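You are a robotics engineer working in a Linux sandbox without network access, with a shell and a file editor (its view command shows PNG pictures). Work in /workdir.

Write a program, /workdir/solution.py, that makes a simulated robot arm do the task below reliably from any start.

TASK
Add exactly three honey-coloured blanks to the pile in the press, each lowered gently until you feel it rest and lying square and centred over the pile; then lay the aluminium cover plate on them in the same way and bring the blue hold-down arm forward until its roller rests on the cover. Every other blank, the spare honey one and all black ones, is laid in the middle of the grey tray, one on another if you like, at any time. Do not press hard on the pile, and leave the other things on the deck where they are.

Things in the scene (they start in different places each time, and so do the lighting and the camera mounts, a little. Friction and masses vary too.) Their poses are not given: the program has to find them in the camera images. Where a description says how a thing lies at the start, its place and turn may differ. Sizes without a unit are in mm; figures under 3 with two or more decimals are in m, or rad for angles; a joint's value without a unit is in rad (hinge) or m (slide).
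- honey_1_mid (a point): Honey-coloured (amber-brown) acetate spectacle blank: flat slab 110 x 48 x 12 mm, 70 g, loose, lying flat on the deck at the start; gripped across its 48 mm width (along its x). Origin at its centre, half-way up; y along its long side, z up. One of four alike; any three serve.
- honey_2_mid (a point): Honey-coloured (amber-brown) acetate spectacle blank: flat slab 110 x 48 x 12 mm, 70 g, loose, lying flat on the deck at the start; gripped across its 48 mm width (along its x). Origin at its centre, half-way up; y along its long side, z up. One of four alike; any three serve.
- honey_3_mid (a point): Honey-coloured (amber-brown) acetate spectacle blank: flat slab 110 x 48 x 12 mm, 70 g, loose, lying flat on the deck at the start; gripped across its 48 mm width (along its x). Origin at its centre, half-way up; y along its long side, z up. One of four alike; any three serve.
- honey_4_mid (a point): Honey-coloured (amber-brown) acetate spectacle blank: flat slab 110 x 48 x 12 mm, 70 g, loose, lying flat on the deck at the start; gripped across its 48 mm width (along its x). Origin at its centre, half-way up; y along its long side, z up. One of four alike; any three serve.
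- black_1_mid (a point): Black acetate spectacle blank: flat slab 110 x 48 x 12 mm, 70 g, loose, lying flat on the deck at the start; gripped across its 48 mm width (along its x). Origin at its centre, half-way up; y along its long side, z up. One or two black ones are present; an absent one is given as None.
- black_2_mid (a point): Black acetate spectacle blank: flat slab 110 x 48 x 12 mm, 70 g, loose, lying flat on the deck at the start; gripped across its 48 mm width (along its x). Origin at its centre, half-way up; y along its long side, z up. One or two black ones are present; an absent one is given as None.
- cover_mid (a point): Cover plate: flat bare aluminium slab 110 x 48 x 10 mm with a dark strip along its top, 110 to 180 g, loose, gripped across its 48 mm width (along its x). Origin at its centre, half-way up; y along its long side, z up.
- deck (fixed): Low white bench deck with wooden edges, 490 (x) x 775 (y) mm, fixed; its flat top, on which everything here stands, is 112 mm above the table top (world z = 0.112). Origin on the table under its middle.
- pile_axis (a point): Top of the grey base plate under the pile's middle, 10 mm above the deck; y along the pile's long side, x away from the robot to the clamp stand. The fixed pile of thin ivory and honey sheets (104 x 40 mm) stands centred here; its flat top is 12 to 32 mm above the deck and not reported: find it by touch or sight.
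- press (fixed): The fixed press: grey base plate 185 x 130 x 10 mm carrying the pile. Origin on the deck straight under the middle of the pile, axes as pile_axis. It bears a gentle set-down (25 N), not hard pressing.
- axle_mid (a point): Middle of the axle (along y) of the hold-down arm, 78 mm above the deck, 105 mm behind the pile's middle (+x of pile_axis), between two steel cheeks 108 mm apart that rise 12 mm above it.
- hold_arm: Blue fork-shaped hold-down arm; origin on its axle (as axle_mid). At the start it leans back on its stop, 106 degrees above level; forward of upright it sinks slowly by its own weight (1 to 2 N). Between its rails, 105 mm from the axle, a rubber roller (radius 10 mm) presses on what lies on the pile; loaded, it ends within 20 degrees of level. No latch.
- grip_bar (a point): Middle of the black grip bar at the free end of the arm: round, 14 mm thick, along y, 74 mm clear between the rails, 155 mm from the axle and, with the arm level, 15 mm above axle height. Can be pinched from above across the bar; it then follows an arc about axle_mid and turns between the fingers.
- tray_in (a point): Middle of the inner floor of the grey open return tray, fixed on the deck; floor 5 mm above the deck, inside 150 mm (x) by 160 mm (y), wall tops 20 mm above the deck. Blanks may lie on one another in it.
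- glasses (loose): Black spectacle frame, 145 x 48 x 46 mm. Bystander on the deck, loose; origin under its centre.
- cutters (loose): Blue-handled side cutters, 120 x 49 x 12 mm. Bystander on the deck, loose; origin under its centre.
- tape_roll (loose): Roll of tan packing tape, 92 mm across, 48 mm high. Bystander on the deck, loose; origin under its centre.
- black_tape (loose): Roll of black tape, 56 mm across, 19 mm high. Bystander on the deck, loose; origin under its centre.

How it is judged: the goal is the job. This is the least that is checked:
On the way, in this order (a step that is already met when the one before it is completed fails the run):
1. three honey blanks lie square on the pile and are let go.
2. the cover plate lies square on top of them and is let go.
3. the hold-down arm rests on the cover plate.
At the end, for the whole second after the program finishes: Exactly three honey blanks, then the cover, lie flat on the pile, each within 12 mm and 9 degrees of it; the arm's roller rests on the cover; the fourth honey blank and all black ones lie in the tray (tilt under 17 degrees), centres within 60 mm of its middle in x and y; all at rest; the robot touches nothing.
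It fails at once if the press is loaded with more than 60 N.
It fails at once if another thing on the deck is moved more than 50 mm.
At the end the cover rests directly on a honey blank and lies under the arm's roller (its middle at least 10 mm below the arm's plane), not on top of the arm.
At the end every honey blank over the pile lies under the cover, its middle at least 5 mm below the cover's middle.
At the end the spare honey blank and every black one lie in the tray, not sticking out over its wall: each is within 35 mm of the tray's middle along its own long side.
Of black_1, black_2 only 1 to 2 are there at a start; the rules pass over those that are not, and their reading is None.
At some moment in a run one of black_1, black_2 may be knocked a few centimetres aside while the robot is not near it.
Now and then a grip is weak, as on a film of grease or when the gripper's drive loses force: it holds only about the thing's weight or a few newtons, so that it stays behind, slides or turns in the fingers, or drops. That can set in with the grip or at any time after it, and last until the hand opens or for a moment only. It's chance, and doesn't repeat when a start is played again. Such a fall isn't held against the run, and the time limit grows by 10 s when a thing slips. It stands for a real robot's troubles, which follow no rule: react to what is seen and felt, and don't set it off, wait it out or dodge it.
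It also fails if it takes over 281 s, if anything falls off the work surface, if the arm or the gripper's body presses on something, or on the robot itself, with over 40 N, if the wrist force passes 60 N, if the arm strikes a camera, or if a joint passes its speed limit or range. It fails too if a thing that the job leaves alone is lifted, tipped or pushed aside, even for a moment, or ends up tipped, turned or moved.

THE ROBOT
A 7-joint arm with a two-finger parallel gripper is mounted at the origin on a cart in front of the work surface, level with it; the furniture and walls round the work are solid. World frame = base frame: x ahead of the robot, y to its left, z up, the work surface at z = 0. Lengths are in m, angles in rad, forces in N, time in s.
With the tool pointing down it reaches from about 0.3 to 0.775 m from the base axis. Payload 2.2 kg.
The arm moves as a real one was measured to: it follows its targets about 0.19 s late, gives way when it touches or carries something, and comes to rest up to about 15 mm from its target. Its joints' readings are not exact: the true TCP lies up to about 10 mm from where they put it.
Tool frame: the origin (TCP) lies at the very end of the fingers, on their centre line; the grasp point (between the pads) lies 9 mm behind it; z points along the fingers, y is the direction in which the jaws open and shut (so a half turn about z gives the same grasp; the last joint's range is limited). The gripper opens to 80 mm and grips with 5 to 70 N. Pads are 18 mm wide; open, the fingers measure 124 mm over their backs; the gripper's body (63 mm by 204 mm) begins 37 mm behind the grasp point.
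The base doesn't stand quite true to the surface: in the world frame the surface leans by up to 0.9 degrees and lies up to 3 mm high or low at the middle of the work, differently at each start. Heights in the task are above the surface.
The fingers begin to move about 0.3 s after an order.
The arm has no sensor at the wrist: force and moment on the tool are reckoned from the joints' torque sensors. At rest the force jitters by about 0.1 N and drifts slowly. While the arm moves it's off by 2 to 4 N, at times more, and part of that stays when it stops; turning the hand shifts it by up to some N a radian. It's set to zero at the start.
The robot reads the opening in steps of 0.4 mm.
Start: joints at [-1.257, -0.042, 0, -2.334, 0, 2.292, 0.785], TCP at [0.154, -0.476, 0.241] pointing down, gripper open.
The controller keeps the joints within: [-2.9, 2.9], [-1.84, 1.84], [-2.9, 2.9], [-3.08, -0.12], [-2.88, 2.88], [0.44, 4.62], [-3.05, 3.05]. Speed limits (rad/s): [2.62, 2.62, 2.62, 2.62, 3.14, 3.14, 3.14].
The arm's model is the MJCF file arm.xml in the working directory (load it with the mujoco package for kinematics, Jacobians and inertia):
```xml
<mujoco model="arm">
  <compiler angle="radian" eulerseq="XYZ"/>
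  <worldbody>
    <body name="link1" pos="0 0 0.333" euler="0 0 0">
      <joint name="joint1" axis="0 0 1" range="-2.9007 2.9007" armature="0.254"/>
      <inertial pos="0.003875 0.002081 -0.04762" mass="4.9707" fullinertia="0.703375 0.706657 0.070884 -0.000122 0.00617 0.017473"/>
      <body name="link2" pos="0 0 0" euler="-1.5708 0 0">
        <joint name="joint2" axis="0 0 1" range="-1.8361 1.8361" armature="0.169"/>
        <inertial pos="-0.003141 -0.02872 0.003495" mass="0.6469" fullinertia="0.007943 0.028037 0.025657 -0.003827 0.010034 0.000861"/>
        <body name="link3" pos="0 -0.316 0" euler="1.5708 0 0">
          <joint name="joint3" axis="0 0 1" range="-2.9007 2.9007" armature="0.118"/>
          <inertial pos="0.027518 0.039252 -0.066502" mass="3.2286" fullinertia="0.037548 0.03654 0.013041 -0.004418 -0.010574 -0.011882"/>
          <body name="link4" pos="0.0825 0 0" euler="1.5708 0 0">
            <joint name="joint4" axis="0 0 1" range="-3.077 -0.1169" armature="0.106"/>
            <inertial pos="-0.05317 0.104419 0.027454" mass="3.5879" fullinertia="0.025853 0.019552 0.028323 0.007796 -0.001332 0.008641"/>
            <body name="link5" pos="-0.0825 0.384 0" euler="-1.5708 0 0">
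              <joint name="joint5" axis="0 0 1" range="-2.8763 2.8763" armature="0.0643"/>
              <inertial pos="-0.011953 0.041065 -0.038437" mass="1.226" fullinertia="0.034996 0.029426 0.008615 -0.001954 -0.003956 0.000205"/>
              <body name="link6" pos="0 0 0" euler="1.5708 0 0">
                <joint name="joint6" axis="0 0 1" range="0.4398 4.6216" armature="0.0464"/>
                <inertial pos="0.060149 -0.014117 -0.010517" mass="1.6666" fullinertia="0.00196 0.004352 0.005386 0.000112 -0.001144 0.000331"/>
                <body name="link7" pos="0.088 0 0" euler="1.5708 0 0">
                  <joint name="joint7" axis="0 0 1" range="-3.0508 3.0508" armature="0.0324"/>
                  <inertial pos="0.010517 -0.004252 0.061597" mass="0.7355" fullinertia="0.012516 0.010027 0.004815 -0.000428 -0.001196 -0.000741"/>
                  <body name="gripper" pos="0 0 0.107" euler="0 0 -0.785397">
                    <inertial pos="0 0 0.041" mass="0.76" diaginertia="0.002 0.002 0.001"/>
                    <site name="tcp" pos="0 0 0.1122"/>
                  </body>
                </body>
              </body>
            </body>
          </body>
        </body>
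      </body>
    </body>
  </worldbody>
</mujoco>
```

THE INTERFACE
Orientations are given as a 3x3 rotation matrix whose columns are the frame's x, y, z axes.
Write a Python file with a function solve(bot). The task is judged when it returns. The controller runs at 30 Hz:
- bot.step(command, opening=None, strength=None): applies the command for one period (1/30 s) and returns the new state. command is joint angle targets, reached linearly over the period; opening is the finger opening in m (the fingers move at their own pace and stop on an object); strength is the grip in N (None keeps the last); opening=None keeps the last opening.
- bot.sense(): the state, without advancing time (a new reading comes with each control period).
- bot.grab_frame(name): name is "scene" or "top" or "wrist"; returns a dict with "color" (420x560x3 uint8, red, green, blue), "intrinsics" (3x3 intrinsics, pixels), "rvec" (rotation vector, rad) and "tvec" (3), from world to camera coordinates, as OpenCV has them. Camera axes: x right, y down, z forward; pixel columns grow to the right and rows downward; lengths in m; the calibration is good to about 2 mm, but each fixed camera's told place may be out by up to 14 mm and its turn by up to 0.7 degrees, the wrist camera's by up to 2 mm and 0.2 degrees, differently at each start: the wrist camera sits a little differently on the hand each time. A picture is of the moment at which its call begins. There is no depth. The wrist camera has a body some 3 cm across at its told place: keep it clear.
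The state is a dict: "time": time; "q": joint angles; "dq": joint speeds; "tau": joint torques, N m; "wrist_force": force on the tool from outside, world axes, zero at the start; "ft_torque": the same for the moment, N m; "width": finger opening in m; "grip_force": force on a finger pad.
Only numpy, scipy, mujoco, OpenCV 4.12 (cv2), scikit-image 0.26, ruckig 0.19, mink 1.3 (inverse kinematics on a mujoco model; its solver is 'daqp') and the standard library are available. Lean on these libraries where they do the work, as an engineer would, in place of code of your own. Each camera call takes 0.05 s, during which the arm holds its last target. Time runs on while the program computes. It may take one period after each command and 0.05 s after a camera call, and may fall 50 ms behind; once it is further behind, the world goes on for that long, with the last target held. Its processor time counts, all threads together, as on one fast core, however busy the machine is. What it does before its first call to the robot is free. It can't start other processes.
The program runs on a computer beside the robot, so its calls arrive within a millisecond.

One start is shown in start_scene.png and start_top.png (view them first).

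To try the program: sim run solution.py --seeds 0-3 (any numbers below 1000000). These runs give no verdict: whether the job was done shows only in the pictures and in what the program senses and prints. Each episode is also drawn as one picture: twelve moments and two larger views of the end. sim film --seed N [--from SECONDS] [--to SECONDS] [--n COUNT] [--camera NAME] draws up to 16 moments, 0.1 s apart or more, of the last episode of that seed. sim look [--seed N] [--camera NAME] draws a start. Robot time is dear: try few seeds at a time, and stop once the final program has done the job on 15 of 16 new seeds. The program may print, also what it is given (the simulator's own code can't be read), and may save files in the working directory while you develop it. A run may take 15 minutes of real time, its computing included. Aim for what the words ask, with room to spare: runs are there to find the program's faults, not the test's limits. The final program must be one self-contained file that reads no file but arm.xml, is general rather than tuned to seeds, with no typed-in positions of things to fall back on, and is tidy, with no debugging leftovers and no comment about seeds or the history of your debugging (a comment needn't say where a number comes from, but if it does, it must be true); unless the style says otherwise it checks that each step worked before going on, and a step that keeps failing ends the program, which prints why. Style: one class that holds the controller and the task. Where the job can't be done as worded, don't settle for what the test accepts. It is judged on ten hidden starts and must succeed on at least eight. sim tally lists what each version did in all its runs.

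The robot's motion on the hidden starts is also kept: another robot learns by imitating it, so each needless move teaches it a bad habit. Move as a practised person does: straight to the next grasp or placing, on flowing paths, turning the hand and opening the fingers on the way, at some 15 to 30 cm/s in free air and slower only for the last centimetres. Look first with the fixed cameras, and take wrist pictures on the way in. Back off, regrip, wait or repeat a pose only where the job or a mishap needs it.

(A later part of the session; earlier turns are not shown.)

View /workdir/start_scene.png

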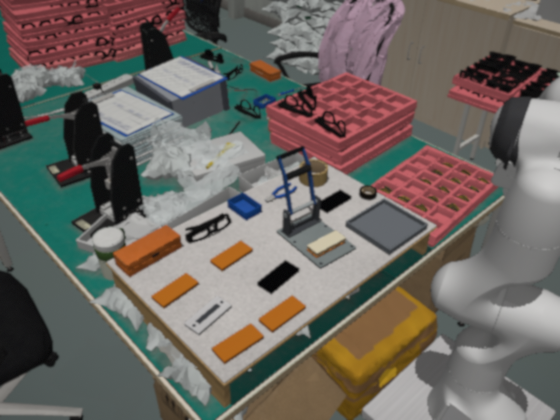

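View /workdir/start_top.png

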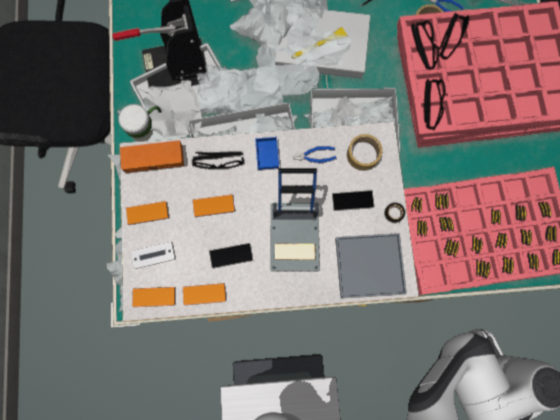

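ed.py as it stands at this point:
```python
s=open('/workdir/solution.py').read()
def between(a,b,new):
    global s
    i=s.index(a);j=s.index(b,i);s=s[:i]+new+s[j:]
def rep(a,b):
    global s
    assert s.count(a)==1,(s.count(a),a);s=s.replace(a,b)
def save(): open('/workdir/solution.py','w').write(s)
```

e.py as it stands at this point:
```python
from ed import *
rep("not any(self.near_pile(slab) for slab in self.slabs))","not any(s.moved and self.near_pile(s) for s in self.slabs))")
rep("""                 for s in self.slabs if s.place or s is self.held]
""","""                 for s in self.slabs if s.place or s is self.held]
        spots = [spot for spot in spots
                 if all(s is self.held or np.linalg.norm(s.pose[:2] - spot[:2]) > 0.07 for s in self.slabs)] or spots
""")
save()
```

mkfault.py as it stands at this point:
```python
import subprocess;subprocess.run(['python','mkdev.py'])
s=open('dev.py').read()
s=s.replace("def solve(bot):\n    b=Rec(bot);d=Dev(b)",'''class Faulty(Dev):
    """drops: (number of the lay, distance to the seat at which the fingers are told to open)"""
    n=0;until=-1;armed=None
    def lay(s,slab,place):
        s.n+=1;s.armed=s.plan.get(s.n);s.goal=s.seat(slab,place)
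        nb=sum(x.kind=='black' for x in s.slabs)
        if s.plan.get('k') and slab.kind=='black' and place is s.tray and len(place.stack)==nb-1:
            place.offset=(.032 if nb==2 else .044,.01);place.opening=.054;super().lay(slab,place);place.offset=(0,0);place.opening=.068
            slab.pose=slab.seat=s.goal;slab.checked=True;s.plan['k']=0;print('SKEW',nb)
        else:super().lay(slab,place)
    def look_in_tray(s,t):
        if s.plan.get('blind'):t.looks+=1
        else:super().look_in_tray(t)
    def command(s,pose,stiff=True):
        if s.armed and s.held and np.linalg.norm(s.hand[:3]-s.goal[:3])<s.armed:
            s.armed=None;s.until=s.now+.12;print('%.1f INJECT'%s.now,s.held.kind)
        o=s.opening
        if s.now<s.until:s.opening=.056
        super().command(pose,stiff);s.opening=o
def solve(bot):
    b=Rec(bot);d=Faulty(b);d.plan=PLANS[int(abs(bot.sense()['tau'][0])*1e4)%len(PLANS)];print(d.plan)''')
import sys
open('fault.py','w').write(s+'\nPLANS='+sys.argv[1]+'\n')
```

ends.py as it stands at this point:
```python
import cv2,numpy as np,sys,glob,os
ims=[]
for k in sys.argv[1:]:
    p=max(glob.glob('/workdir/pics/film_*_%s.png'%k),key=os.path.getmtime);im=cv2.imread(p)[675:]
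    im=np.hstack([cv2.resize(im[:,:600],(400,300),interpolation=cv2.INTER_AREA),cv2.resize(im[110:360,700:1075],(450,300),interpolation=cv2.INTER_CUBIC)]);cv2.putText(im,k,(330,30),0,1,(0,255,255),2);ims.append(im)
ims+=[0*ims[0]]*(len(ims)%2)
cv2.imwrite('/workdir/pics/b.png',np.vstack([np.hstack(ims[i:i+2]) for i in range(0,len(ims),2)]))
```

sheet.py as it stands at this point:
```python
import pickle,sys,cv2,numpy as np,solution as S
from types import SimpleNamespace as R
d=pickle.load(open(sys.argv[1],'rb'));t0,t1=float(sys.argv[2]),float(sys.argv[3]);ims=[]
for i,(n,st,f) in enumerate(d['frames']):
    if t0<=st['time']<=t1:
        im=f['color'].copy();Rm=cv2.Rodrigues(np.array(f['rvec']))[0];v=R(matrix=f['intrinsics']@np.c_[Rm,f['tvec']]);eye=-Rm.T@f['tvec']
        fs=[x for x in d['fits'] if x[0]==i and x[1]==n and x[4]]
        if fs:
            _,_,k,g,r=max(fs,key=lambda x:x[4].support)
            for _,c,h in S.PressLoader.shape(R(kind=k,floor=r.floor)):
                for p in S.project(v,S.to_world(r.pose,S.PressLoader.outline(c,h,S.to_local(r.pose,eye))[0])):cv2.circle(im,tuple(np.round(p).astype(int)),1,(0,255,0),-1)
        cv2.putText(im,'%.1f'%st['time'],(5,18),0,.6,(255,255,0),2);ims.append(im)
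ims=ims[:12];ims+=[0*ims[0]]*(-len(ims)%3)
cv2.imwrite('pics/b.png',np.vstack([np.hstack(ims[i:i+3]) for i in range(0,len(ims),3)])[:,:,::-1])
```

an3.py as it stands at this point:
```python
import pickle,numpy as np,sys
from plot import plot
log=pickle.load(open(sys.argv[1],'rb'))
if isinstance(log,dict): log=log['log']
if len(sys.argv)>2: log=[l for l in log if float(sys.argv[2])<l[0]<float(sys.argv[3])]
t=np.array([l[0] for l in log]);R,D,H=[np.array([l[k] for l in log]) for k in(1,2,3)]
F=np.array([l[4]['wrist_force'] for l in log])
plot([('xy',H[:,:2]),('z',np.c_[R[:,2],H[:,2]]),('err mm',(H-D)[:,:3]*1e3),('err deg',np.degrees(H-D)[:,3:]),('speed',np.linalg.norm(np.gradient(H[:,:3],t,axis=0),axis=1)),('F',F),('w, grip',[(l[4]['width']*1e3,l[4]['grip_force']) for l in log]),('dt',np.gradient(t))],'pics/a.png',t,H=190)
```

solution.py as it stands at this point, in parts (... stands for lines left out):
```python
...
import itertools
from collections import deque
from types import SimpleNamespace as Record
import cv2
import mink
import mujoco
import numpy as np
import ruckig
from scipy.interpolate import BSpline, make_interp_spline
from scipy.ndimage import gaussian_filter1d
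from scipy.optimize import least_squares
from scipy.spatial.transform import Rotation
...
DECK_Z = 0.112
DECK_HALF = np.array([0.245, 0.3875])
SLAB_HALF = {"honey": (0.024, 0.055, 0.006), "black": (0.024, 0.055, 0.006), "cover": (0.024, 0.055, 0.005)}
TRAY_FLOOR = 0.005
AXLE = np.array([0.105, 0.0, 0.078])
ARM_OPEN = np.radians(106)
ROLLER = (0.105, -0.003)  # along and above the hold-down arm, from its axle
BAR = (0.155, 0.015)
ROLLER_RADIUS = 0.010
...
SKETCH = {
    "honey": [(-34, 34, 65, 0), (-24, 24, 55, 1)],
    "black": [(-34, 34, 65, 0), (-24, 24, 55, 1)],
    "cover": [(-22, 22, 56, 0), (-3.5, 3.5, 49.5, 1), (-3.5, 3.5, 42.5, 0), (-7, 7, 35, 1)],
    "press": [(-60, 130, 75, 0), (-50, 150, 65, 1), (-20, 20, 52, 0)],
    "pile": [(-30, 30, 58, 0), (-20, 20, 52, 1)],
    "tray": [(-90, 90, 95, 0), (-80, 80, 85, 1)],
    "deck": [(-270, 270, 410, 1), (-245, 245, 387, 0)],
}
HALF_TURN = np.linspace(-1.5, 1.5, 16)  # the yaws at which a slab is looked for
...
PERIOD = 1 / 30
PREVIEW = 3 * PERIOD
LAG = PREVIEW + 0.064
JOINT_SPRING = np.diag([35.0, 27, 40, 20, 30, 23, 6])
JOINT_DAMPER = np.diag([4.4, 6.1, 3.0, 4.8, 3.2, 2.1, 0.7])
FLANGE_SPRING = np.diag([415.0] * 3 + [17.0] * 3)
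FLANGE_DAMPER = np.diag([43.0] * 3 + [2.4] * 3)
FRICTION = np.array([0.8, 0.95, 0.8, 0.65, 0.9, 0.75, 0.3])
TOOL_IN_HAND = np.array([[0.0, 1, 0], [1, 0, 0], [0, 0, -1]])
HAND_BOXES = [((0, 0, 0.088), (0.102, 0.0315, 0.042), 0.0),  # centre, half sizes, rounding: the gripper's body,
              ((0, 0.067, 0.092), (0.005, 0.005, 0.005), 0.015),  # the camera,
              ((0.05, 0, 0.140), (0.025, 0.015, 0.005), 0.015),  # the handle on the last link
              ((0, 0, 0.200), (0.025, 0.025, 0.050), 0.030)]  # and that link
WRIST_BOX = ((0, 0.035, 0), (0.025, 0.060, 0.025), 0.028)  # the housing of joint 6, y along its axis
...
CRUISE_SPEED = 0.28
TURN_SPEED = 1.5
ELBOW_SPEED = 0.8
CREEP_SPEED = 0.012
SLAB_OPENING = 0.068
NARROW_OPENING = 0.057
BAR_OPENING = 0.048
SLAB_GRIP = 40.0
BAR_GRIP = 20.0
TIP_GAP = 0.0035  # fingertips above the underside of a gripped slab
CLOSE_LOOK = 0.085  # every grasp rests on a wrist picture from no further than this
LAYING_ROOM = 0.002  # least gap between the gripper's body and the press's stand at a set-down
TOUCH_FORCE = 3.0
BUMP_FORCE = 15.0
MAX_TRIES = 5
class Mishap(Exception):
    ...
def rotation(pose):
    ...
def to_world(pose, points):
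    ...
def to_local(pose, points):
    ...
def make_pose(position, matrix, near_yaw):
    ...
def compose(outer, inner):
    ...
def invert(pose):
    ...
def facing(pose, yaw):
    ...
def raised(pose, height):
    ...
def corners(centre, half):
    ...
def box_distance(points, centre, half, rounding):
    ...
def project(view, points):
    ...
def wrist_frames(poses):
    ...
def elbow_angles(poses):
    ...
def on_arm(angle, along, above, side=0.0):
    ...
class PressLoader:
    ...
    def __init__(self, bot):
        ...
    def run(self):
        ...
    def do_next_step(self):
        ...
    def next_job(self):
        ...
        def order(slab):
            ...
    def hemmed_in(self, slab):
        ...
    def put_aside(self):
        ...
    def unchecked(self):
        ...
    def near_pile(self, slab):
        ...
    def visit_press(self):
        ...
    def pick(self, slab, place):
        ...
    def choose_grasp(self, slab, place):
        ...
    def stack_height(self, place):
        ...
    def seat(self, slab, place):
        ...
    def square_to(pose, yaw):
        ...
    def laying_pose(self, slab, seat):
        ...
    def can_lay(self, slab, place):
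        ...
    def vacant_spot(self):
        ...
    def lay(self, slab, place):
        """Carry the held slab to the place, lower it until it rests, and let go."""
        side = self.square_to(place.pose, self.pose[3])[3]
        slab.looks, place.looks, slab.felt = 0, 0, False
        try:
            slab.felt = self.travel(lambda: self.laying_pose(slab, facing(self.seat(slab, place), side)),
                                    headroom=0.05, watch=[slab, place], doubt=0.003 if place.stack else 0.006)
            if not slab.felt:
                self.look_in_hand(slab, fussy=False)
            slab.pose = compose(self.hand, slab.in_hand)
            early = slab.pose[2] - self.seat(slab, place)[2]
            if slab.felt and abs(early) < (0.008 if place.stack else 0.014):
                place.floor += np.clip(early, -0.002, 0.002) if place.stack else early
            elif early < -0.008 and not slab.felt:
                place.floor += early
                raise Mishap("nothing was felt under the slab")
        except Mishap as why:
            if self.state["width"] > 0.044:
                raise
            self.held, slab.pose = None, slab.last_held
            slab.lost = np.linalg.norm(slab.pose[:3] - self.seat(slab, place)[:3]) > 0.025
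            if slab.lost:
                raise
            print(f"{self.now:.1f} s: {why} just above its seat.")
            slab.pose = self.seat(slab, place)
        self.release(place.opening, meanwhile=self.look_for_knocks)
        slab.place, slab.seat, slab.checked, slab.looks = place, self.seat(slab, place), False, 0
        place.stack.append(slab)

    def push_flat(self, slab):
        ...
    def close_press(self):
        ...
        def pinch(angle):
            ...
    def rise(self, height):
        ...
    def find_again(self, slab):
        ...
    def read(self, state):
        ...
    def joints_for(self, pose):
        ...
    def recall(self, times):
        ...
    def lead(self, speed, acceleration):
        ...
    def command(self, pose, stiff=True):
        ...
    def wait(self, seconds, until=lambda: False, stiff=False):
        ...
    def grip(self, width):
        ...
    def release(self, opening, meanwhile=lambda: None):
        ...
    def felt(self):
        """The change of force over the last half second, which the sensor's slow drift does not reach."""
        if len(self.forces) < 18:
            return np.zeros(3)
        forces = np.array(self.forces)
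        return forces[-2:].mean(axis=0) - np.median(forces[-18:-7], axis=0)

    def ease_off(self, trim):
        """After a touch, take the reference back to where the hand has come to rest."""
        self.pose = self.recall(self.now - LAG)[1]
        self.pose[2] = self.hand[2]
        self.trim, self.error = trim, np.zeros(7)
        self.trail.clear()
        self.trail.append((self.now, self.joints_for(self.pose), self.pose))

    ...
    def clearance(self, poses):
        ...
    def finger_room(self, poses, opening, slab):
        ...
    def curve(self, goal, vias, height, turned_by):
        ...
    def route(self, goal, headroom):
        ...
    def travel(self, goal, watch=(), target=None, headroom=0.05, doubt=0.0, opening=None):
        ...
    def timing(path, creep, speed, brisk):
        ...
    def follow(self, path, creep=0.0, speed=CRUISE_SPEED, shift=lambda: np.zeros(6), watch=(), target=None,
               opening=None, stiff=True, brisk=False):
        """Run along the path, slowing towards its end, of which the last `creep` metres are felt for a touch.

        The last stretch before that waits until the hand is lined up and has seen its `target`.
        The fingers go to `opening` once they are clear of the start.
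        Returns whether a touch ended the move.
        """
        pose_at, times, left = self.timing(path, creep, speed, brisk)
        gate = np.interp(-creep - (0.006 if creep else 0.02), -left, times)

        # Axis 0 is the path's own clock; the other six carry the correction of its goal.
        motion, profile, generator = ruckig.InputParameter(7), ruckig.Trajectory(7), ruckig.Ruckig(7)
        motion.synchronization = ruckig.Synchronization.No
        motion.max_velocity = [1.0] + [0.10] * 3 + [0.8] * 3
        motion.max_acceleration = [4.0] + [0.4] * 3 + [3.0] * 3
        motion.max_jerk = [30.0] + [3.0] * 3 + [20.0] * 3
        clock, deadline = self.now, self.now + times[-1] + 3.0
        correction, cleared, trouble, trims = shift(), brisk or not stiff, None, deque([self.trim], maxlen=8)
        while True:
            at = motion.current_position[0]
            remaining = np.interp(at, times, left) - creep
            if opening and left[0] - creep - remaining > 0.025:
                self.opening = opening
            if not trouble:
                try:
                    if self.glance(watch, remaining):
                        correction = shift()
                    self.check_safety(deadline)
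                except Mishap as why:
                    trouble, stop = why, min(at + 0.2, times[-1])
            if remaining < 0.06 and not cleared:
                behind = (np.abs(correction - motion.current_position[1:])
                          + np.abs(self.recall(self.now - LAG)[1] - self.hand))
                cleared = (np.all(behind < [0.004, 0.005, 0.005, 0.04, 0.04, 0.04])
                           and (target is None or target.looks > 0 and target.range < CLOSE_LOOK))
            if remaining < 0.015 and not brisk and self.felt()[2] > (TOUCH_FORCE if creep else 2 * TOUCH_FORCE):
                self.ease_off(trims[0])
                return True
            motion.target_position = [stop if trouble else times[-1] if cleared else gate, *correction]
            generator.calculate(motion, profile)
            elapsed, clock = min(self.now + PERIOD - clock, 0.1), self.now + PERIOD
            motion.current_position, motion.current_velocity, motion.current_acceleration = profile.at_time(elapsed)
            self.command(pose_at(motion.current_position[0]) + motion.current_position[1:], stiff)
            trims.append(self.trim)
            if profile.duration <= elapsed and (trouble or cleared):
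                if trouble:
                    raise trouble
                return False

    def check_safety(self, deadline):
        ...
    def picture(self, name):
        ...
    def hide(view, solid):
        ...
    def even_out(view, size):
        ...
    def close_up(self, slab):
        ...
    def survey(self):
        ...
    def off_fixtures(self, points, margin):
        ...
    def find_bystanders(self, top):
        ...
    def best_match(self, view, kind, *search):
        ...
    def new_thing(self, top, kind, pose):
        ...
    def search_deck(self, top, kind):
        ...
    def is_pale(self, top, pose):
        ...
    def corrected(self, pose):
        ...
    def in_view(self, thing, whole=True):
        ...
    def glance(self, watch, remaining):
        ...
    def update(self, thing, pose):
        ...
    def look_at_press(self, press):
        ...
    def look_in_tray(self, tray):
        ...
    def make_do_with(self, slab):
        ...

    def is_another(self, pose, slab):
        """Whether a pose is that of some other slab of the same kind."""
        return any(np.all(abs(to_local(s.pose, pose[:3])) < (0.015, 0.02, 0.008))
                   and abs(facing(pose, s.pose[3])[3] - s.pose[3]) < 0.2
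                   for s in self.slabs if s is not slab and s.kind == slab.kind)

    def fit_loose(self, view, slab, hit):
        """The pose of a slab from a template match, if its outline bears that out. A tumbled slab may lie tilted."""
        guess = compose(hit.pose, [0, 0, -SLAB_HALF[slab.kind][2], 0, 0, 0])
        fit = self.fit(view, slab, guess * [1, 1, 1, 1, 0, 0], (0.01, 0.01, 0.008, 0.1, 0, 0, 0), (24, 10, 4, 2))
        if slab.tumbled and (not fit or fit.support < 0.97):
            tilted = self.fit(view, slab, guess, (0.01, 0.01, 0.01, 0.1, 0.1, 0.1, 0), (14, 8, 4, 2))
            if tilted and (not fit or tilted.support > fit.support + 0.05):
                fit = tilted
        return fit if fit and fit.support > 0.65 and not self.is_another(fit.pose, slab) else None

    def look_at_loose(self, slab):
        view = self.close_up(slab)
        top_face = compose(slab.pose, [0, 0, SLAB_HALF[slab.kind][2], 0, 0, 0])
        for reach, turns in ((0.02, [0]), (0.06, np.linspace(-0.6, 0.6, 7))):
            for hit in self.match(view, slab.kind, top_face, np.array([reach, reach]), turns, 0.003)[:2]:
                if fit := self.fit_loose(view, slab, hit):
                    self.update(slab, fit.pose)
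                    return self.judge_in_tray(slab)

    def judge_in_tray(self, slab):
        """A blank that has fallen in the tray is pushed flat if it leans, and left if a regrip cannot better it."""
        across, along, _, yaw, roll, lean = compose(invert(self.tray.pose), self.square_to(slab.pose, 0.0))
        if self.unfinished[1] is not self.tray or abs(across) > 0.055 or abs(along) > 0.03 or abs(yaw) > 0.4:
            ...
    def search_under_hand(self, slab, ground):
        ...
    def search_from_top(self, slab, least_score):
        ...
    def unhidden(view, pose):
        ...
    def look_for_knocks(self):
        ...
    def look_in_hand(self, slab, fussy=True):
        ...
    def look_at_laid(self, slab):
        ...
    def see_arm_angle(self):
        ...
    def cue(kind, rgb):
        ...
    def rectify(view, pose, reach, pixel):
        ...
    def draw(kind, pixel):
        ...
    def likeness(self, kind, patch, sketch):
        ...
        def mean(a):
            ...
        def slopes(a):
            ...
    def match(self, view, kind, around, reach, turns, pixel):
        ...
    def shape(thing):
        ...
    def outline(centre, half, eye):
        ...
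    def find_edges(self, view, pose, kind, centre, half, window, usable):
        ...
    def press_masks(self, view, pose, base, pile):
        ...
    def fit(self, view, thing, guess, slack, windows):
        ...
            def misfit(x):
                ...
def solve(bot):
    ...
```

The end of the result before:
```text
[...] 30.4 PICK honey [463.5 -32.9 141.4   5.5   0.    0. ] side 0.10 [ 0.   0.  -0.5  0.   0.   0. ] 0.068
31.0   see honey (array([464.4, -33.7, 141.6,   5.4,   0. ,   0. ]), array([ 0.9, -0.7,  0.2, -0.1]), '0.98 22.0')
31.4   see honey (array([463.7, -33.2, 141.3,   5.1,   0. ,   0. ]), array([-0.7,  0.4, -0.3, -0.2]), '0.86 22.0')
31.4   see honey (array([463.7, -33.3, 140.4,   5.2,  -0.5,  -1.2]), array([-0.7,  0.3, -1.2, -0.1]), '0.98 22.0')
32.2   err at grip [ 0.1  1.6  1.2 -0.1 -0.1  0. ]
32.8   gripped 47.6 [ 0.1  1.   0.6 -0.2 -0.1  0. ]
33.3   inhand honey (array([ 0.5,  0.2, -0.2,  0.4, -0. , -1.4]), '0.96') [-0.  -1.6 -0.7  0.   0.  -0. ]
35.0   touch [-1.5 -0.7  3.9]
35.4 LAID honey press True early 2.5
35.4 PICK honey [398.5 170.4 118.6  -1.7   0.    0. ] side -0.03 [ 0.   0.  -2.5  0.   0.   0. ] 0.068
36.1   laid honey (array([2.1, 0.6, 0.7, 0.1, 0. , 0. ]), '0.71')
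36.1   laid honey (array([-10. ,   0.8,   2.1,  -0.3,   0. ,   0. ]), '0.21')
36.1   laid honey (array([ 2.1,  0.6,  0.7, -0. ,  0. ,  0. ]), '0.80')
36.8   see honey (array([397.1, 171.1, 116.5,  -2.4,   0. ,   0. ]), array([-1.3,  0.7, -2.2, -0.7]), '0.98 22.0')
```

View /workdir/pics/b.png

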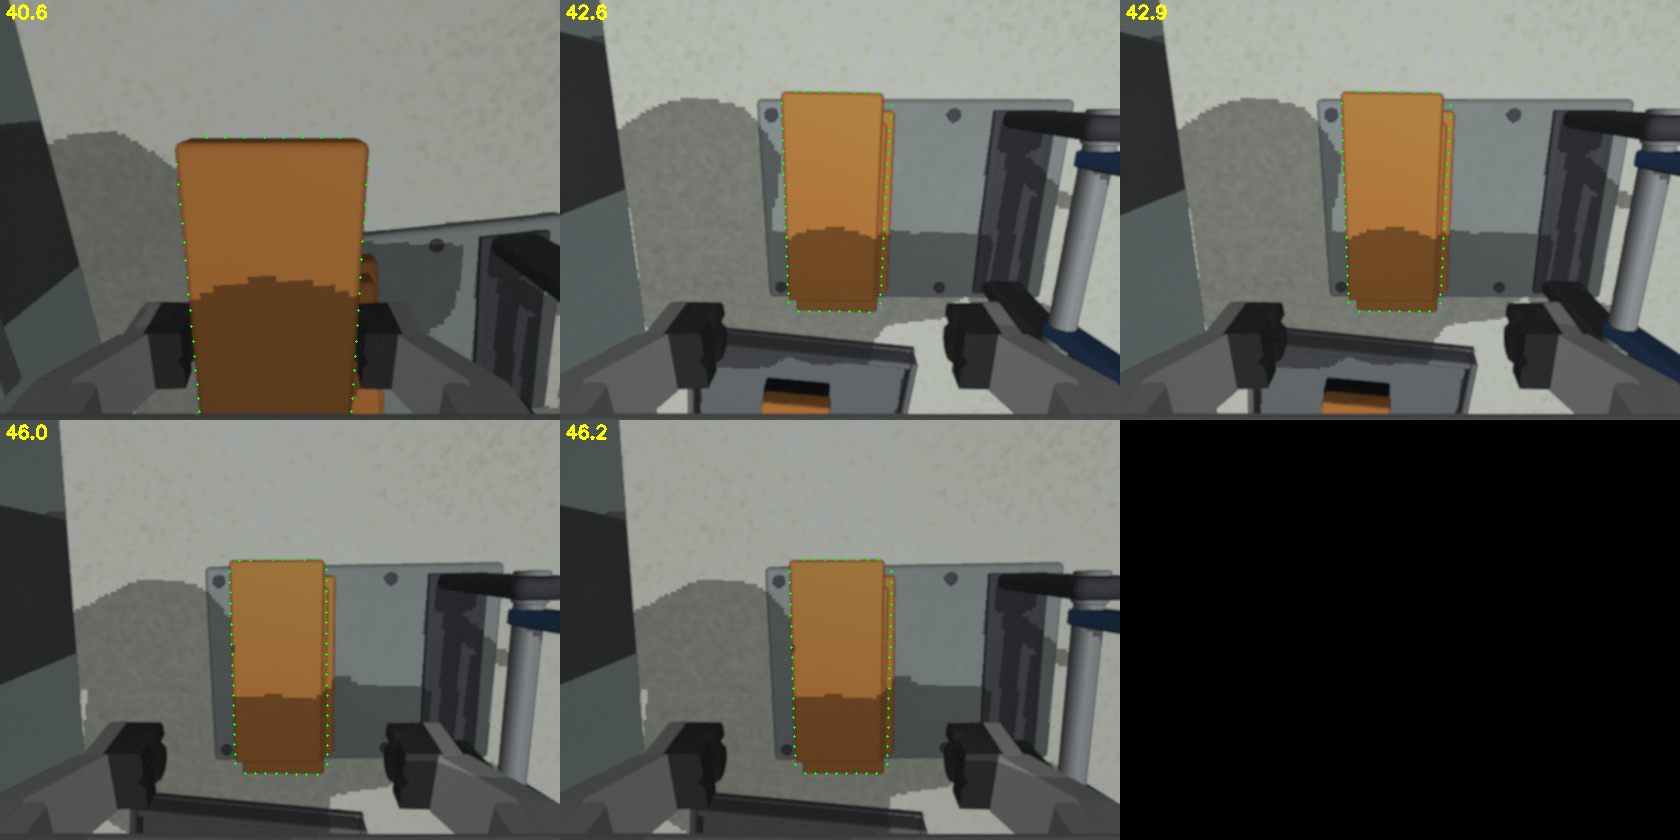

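```bash
cd /workdir && cat > e.py <<'EOF'
from ed import *
rep("""            if remaining < 0.015 and not brisk and self.felt()[2] > (TOUCH_FORCE if creep else 2 * TOUCH_FORCE):
""","""            if remaining < 0.015 and not brisk and self.touches(TOUCH_FORCE if creep else 2 * TOUCH_FORCE):
""")
rep('''    def ease_off(self, trim):''','''    def touches(self, force):
        """Whether the hand is held up. Just after it has turned downwards, the joints' friction feels much the same."""
        earlier, later = self.recall(self.now - LAG - np.array([0.55, 0.45]))[1][:, 2]
        return self.felt()[2] > (force if later < earlier + 0.0005 else 3 * TOUCH_FORCE)

    def ease_off(self, trim):''')
between('''    def fit_loose(self, view, slab, hit):''','''    def look_at_loose(''','''    def fit_loose(self, view, slab, hit):
        """The pose of a slab from a template match, if its outline bears that out.

        A tumbled slab may lie tilted. On one of its own colour its outline does not tell its height; the stack does.
        """
        guess = compose(hit.pose, [0, 0, -SLAB_HALF[slab.kind][2], 0, 0, 0])
        seats = [self.seat(slab, place) for place in (self.press, self.tray)
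                 if place.stack and place.stack[-1].kind == slab.kind
                 and np.all(abs(to_local(place.stack[-1].pose, guess[:3])[:2]) < (0.02, 0.04))]
        level = np.r_[guess[:2], seats[0][2] if seats else guess[2], guess[3], 0, 0]
        fit = self.fit(view, slab, level, (0.01, 0.01, 0 if seats else 0.008, 0.1, 0, 0, 0), (24, 10, 4, 2))
        if slab.tumbled and not seats and (not fit or fit.support < 0.97):
            tilted = self.fit(view, slab, guess, (0.01, 0.01, 0.01, 0.1, 0.1, 0.1, 0), (14, 8, 4, 2))
            if tilted and (not fit or tilted.support > fit.support + 0.05):
                fit = tilted
        return fit if fit and fit.support > (0.5 if seats else 0.65) and not self.is_another(fit.pose, slab) else None

''')
save()
EOF
python e.py; awk 'length>120{print FNR": "$0}' solution.py; python mkfault.py "[{3:.11,6:.12}]"; sim run fault.py --seeds 37,39; python ends.py 37 39
```

View /workdir/pics/b.png

```text
seed 37: ran (75.16 s, 0.79 s of it while the program computed)
  peaks (forces smoothed over 0.04 s; joint_speed as a share of its limit): {'wrist_N': 6.48, 'joint_speed': 0.54}
  printed:
    {3: 0.11, 6: 0.12}
    21.6 INJECT honey
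    22.6 s: the honey slab slipped out of the fingers.
    40.6 INJECT honey
    41.6 s: the honey slab slipped out of the fingers.
    Done after 74 s.
    r29173934 t-1.9 t+2.0 p-2.2 p+0.3 d+1.3 p+0.4 p+1.1 touch -1.6/-0.4 w13.3 arm -3.5 want -0.4 | err [5.1 6.3 5.9]
    weak [(45.3, 40.0)]
    laid: [0.3 1.4 0.3] [-1.3 -1.  -0.1] [ 1.  -1.7  0.1] [0.5 0.2 0.4] [ 0.7  0.9 -0. ] [ 0.6 -3.  -0.1]
seed 39: ran (77.77 s, 0.97 s of it while the program computed)
  peaks (forces smoothed over 0.04 s; joint_speed as a share of its limit): {'wrist_N': 9.28, 'joint_speed': 0.32}
  printed:
    {3: 0.11, 6: 0.12}
    25.6 INJECT honey
    26.6 s: the honey slab slipped out of the fingers.
    44.8 INJECT honey
    45.9 s: the honey slab slipped out of the fingers.
    Done after 76 s.
    r29185853 t-2.8 t+1.0 p+4.0 p+0.7 d-1.0 p-2.0 p+2.0 touch 5.2/5.9 w13.3 arm 7.5 want 5.9 | err [5.3 5.3 7. ]
    weak [(57.6, 22.9)]
    laid: [ 2.7  0.8 -0.2] [ 1.4 -3.5  0.7] [-6.5  0.4  0.5] [1.8 0.5 0.3] [ 1.5 -0.2  0.1] [ 2.  -2.7  0.3]
seed 37 drawn, picture: /workdir/pics/film_90_37.png
seed 39 drawn, picture: /workdir/pics/film_90_39.png
2 run
```

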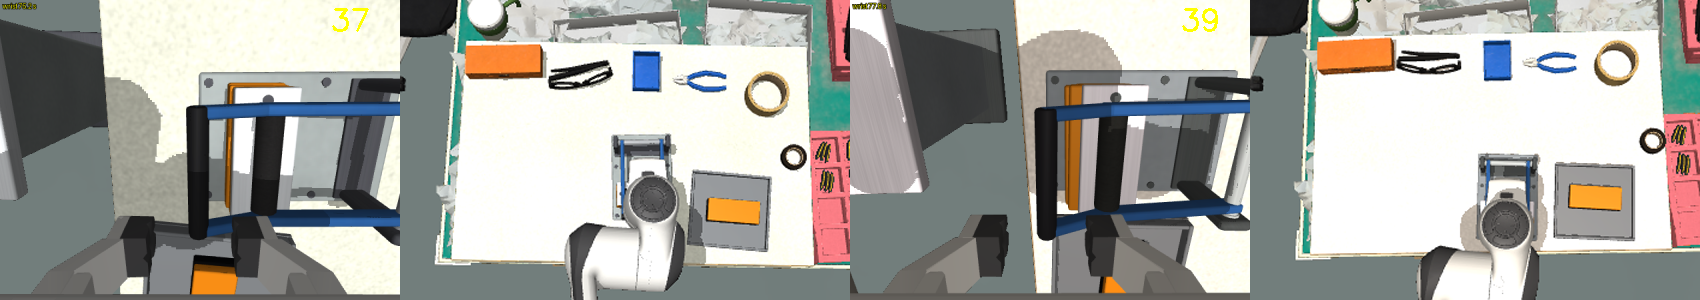

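```bash
cd /workdir && cut -c1-170 data/r29185853.txt | awk '$1>43 && $1<70'; python sheet.py data/r29185853.pkl 47 64; python an3.py data/r29185853.pkl 55 63
```

View /workdir/pics/b.png

```text
45.0   inhand honey (array([ 0.7,  0.2, -0.3, -0.2, -0. ,  0.8]), '0.92') [-0.  -0.7  0.4  0.   0.  -0.1]
46.9   see honey (array([425.6, -31.4, 172.4,  -0.9,   0. ,   0. ]), array([  5.9,  11.4, -29.8,   1.3]), '0.88 22.0')
46.9 PICK honey [425.6 -31.4 172.4  -0.9   0.    0. ] side -0.02 [  0.  -12.   -2.5   0.    0.    0. ] 0.068
47.1   see honey (array([425.6, -31.4, 172.4,  -1. ,   0. ,   0. ]), array([-0.,  0.,  0., -0.]), '0.89 22.0')
48.4   err at grip [ 0.6  1.1  1.1 -0.3 -0.1  0. ]
49.0   gripped 47.6 [ 0.7  1.1  0.7 -0.3 -0.1  0. ]
50.4   inhand honey (array([ 0.8, 12. ,  2.2,  0.2,  0. , -0.6]), '0.96') [-0.  10.9  1.4  0.   0.  -0. ]
52.3   touch [-1.2 -0.3  3.4]
52.6 LAID honey deck True early -1.0
54.7   laid honey (array([ 1.4, -3.5, -3.4,  0.7,  0. ,  0. ]), '0.95')
54.7 PICK honey [404.7 156.7 120.    7.1  -0.   -0. ] side 0.12 [ 0.   0.  -2.5  0.   0.   0. ] 0.068
55.9   see honey (array([406.3, 156.2, 121.2,   7.3,   0. ,   0. ]), array([ 1.6, -0.5,  1.2,  0.2]), '0.84 22.0')
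55.9   see honey (array([406.4, 156. , 122. ,   7.3,  -1. ,   2.5]), array([ 1.7, -0.7,  1.9,  0.1]), '0.93 22.0')
56.1   see honey (array([406.5, 157.1, 121.6,   7.4,   0. ,   0. ]), array([ 0.1,  1.1, -0.4,  0.1]), '0.95 22.0')
56.1   see honey (array([406.6, 157. , 122. ,   7.3,  -1.3,   1.1]), array([0.2, 1. , 0. , 0. ]), '0.98 22.0')
56.9   err at grip [ 0.5 -0.8  1.6 -0.  -0.2 -0.2]
57.5   gripped 47.6 [ 0.3 -0.7  0.7 -0.1 -0.2 -0.2]
58.9   inhand honey (array([ 0.8,  1.4,  0.4, -0.1,  0. ,  0.9]), '1.00') [-0.   0.9  0.9  0.   0.   0.2]
60.9   touch [1.8 0.  3.3]
61.2 LAID honey press True early -2.0
61.2 PICK cover [ 603.2 -224.7  120.1   -6.5    0.     0. ] side -0.11 [  0.  -12.    1.4   0.    0.    7.2] 0.068
61.9   laid honey (array([-4.1,  9.9,  9.4,  0.5,  0. ,  0. ]), '0.71')
61.9   laid honey (array([-6.5,  0.4,  0.9,  0.5,  0. ,  0. ]), '1.00')
62.8   see cover (array([ 599.5, -223.6,  123.6,   -6.7,    0. ,    0. ]), array([-3.7,  1. ,  3.5, -0.1]), '1.00 22.0')
63.4   see cover (array([ 600.7, -225.6,  120.1,   -6.7,    0. ,    0. ]), array([ 1.2, -2. , -3.5, -0. ]), '1.00 22.0')
64.2   err at grip [ 0.2 -0.5  1.9 -0.  -0.  -0.1]
64.8   gripped 46.4 [ 0.1 -0.4  1.4 -0.  -0.  -0.1]
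66.7   inhand cover (array([ 0.6, 13.4, -4.9,  0.4,  0. , -8.2]), '0.92') [-0.  12.  -4.8 -0.   0.  -7.1]
68.0   touch [-1.1 -0.8  3.1]
68.4 LAID cover press True early 2.0
69.0   laid cover (array([1.8, 0.5, 1.4, 0.3, 0. , 0. ]), '1.00')
```

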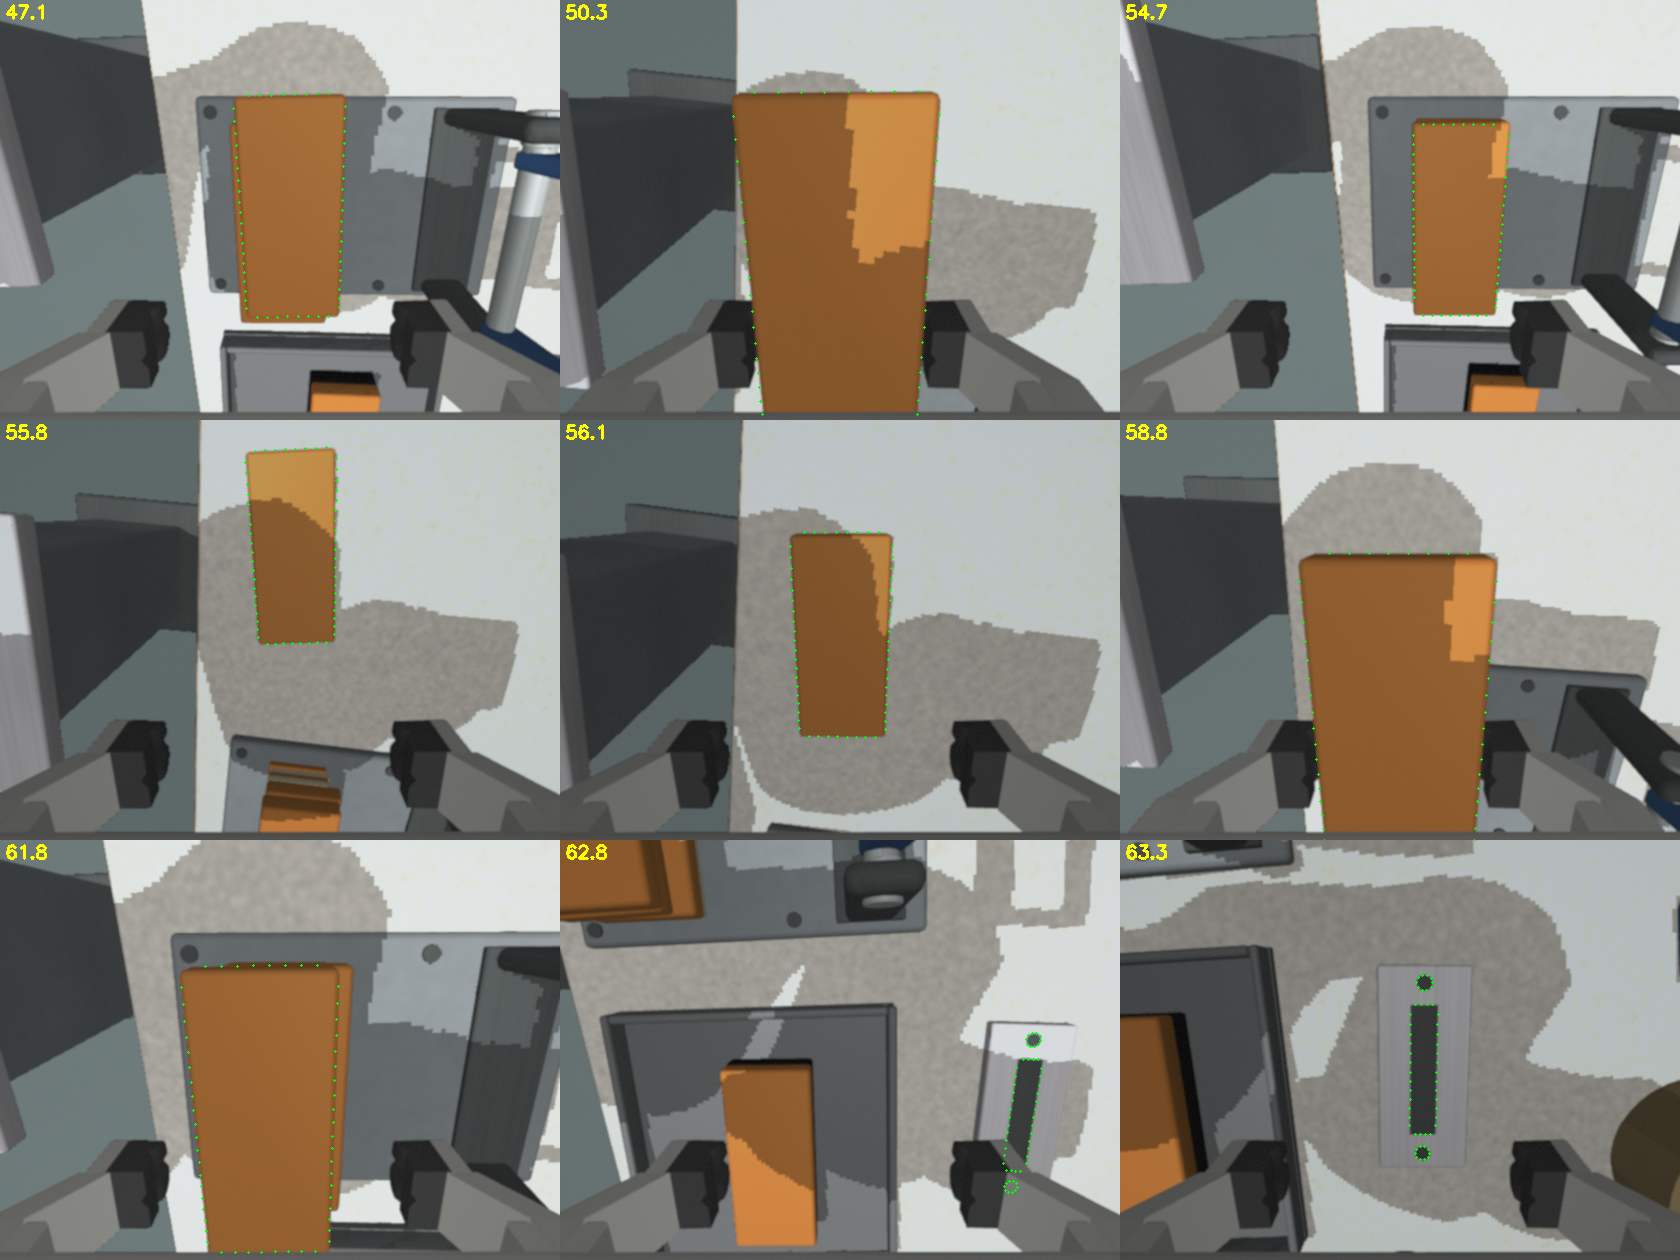

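View /workdir/pics/a.png

```bash
cd /workdir && python - <<'EOF'
import pickle,numpy as np
np.set_printoptions(precision=1,suppress=True,linewidth=200)
d=pickle.load(open('data/r29185853.pkl','rb'))
for x in d['log']:
    if (59.5<x[0]<62 and int(x[0]*30)%2==0) or 37.8<x[0]<38.6 and int(x[0]*30)%6==0:print('%.2f'%x[0],x[1][:3]*1e3,x[3][:3]*1e3,np.array(x[4]['wrist_force']),'%.1f %.1f'%(x[4]['width']*1e3,x[4]['grip_force']))
EOF
grep LAID data/r29185853.txt
```

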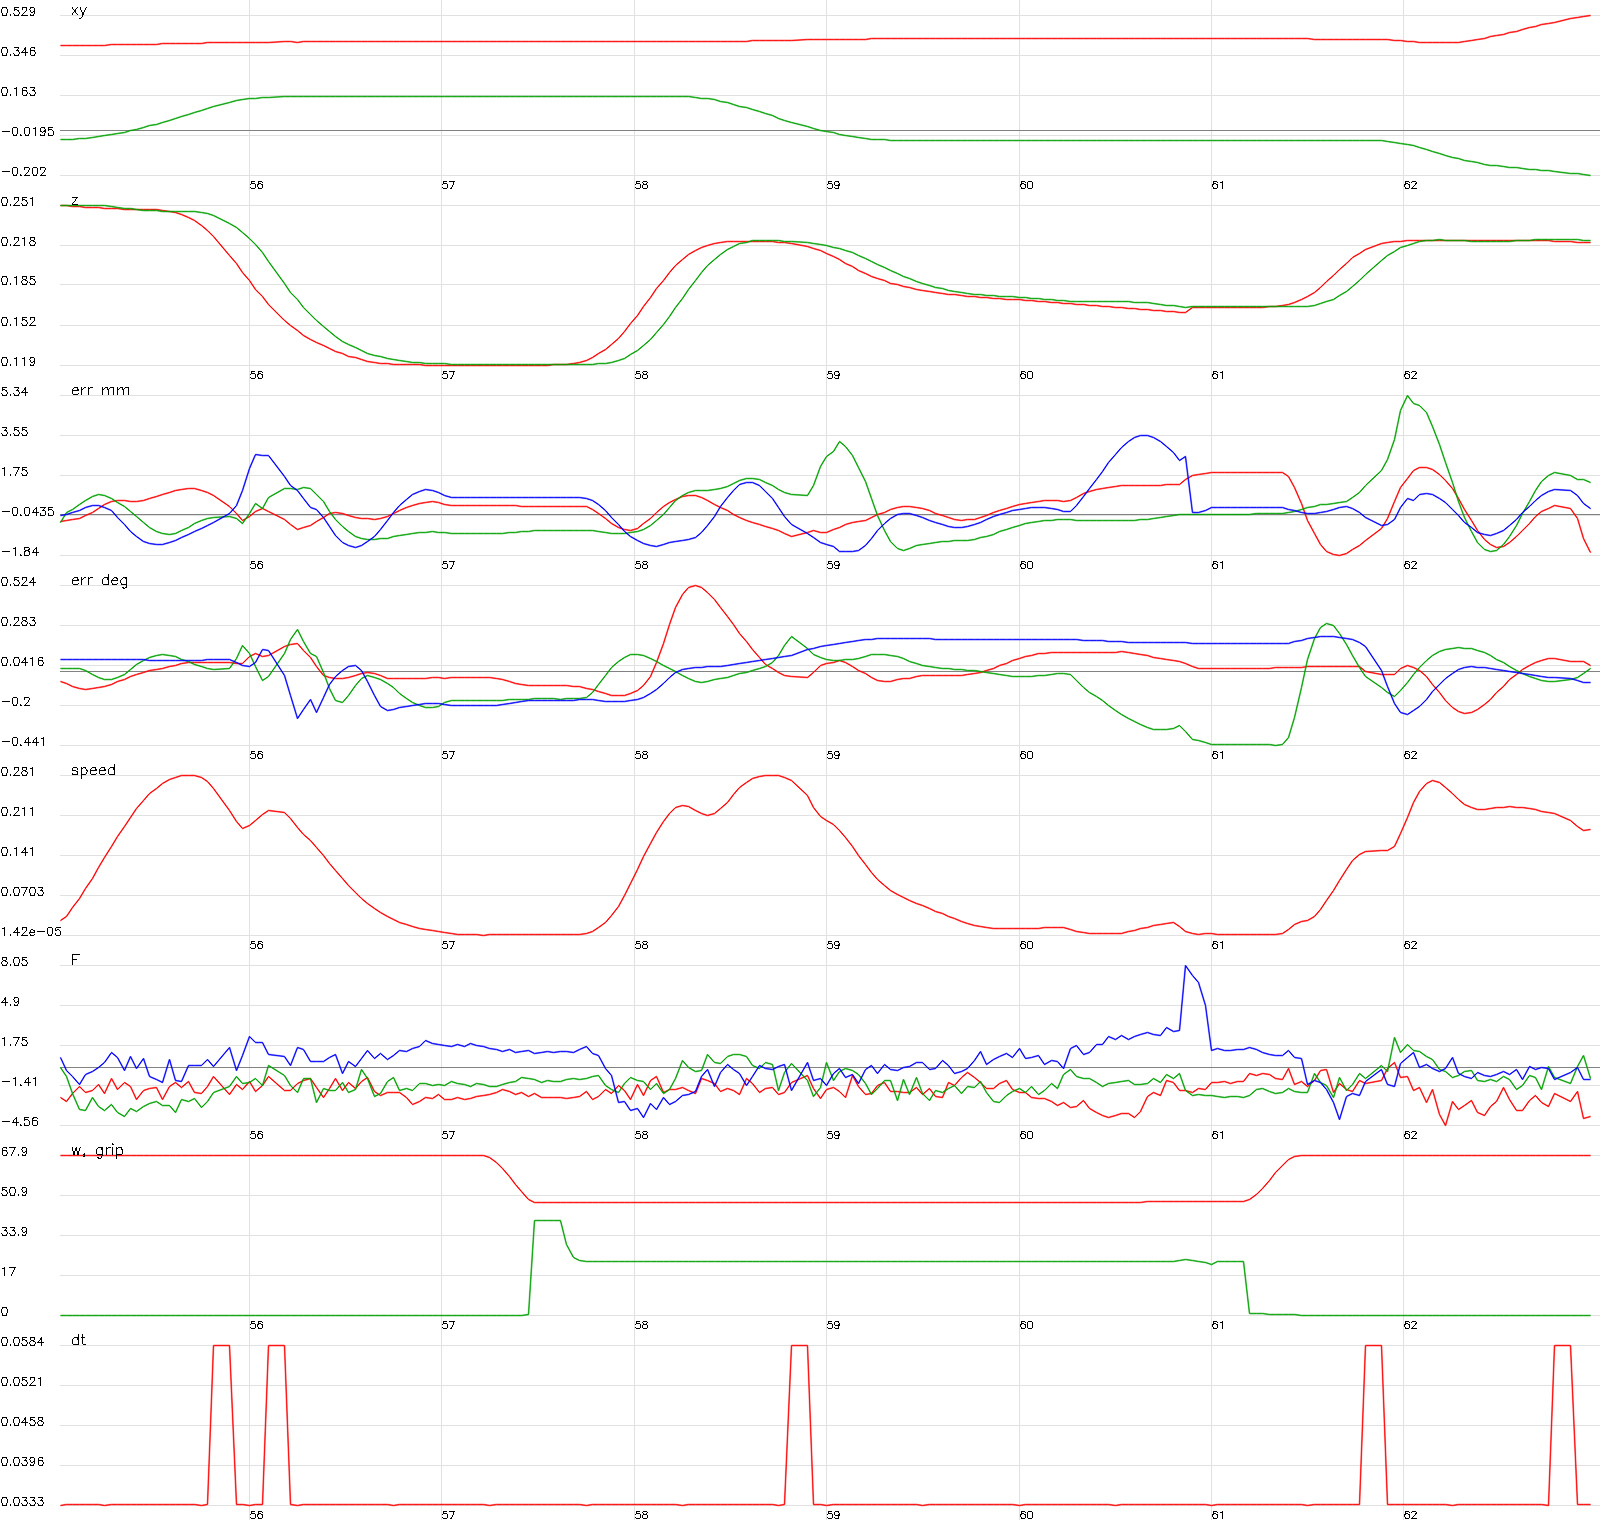

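```text
37.82 [419.9 -39.6 186.5] [418.4 -27.5 198.9] [-1.7 -1.3  0.1] 47.6 40.0
38.02 [420.1 -41.1 173.6] [419.8 -43.  183.5] [-1.5 -1.3 -0.8] 47.6 40.0
38.22 [420.1 -41.2 166.9] [420.  -42.8 171.8] [-1.9 -1.3 -1. ] 47.6 40.0
38.42 [420.1 -41.2 163.5] [419.9 -42.5 165.9] [-1.2 -0.7  0. ] 47.6 40.0
59.60 [420.  -43.1 178.2] [419.9 -44.3 182.1] [-2.4 -2.   0.5] 47.6 22.8
59.63 [420.  -43.1 177.6] [419.8 -44.3 180.9] [-1.2 -1.7  0.1] 47.6 22.8
59.67 [420.  -43.1 177. ] [419.8 -44.3 179.9] [-1.4 -1.5 -0.5] 47.6 22.8
59.80 [420.  -43.1 175.2] [419.8 -44.2 177.2] [-1.2 -1.1  1.2] 47.6 22.8
59.83 [420.  -43.1 174.8] [419.9 -44.1 176.7] [-1.7 -2.   0.2] 47.6 22.8
59.87 [420.  -43.1 174.4] [420.1 -44.  176.3] [-1.7 -2.7  0.6] 47.6 22.8
60.00 [420.  -43.1 172.8] [420.4 -43.6 175. ] [-2.  -1.7  1.4] 47.6 22.8
60.03 [420.  -43.1 172.4] [420.5 -43.6 174.6] [-2.  -2.   0.7] 47.6 22.8
60.07 [420.  -43.1 172. ] [420.5 -43.5 174.2] [-2.4 -1.5  0.7] 47.6 22.8
60.20 [420.  -43.1 170.4] [420.6 -43.4 172.5] [-3.  -1.6  0.5] 47.6 22.8
60.23 [420.  -43.1 170. ] [420.6 -43.4 172.1] [-2.8 -0.6 -0.1] 47.6 22.8
60.27 [420.  -43.1 169.6] [420.6 -43.4 171.7] [-3.2 -0.2  1.5] 47.6 22.8
60.40 [420.  -43.1 168. ] [421.1 -43.4 171.5] [-3.6 -1.2  1.8] 47.6 22.8
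60.43 [420.  -43.1 167.6] [421.1 -43.4 171.5] [-3.8 -1.5  1.8] 47.6 22.8
60.47 [420.  -43.1 167.2] [421.2 -43.4 171.4] [-4.  -1.3  2.4] 47.6 22.8
60.60 [420.  -43.1 165.6] [421.3 -43.4 171. ] [-4.  -1.4  2.5] 47.6 22.8
60.63 [420.  -43.1 165.2] [421.3 -43.4 170.7] [-3.5 -1.3  2.5] 47.6 22.8
60.67 [420.  -43.1 164.8] [421.3 -43.4 170.3] [-2.3 -1.3  2.7] 48.0 22.8
60.80 [420.  -43.1 163.2] [421.3 -43.2 167.9] [-1.2 -0.9  2.8] 48.0 22.8
60.83 [420.  -43.1 162.8] [421.3 -43.1 167.2] [-1.8 -0.5  2.9] 48.0 23.0
60.87 [420.  -43.1 162.4] [421.5 -43.1 166.9] [-1.8 -1.9  8.1] 48.0 23.6
61.00 [420.  -43.1 166.9] [421.9 -43.1 167.2] [-1.2 -2.2  1.3] 48.0 21.5
61.03 [420.  -43.1 166.9] [421.9 -43.1 167.2] [-1.2 -2.3  1.5] 48.0 22.7
61.07 [420.  -43.1 166.9] [421.9 -43.1 167.2] [-1.1 -2.4  1.3] 48.0 22.7
61.20 [420.  -43.1 166.9] [421.9 -43.1 167.2] [-0.5 -2.2  1.5] 49.1 0.5
61.23 [420.  -43.1 166.9] [421.9 -43.1 167.2] [-0.6 -1.8  1.4] 51.1 0.7
61.27 [420.  -43.1 167. ] [421.9 -43.1 167.2] [-0.5 -1.7  1.2] 53.8 0.5
61.40 [420.  -43.1 169.3] [421.7 -43.1 167.2] [-0.1 -1.7  1.3] 65.9 0.3
61.43 [420.  -43.1 170.9] [421.2 -43.  167.1] [-1.4 -1.9  0.8] 67.1 0.1
61.47 [420.  -43.2 173. ] [420.5 -42.9 167.2] [-1.2 -2.   0.7] 67.5 0.0
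61.60 [419.7 -43.7 188.1] [418.3 -42.7 171.2] [-0.2 -1.4 -1.7] 67.9 0.0
61.63 [419.3 -44.3 193.2] [418.2 -42.7 173.5] [-2.  -2.4 -2.7] 67.9 0.0
61.67 [418.7 -45.4 198.3] [418.1 -42.7 176.4] [-1.3 -0.8 -4.1] 67.9 0.0
61.80 [412.1 -57.6 214.4] [418.1 -43.1 193.4] [-1.3 -0.9 -1.1] 67.9 0.0
61.88 [405.6 -73.4 219.1] [416.3 -46.6 205.3] [-1.1  0.1 -0.2] 67.9 0.0
61.95 [401.5 -89.2 220.9] [413.7 -52.3 212.9] [ 0.4  2.3 -1.5] 67.9 0.0
11.0 LAID black tray True early -2.8
18.7 LAID honey tray True early 1.0
32.5 LAID honey press True early 4.0
39.4 LAID honey press True early 0.7
52.6 LAID honey deck True early -1.0
61.2 LAID honey press True early -2.0
68.4 LAID cover press True early 2.0
```

```bash
cd /workdir && cat > e.py <<'EOF'
from ed import *
rep("""            if slab.felt and abs(early) < (0.008 if place.stack else 0.014):
""","""            if slab.felt and place.stack and -0.008 < early < -0.003:
                self.rise(0.003)  # it has slid up between the fingers, whose tips would drag the slab below
            elif slab.felt and abs(early) < (0.008 if place.stack else 0.014):
""")
save()
EOF
python e.py; python -m pyflakes solution.py 2>&1 | head; awk 'length>120{print FNR": "$0}' solution.py; grep -n -i "seed\|debug\|todo" solution.py; python - <<'EOF'
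import re,ast
s=open('solution.py').read()
names=set(re.findall(r'def (\w+)',s))|set(re.findall(r'^([A-Z_]+) =',s,re.M))|set(re.findall(r'self\.(\w+)',s))
print([n for n in names if len(re.findall(r'\b'+n+r'\b',s))<2])
EOF
sim run solution.py --seeds 200-203
```

```text
['__init__']
seed 200: ran (63.97 s, 0.25 s of it while the program computed)
  peaks (forces smoothed over 0.04 s; joint_speed as a share of its limit): {'wrist_N': 9.49, 'joint_speed': 0.31}
  printed:
    Done after 63 s.
seed 201: ran (53.85 s, 0.38 s of it while the program computed)
  peaks (forces smoothed over 0.04 s; joint_speed as a share of its limit): {'wrist_N': 6.95, 'joint_speed': 0.31}
  printed:
    Done after 53 s.
seed 202: ran (63.88 s, 0.45 s of it while the program computed)
  peaks (forces smoothed over 0.04 s; joint_speed as a share of its limit): {'wrist_N': 8.06, 'joint_speed': 0.45}
  printed:
    Done after 63 s.
seed 203: ran (62.68 s, 0.38 s of it while the program computed)
  peaks (forces smoothed over 0.04 s; joint_speed as a share of its limit): {'wrist_N': 6.29, 'joint_speed': 0.32}
  printed:
    Done after 61 s.
seed 200 drawn, picture: /workdir/pics/film_94_200.png
seed 201 drawn, picture: /workdir/pics/film_94_201.png
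seed 202 drawn, picture: /workdir/pics/film_94_202.png
seed 203 drawn, picture: /workdir/pics/film_94_203.png
4 run
```

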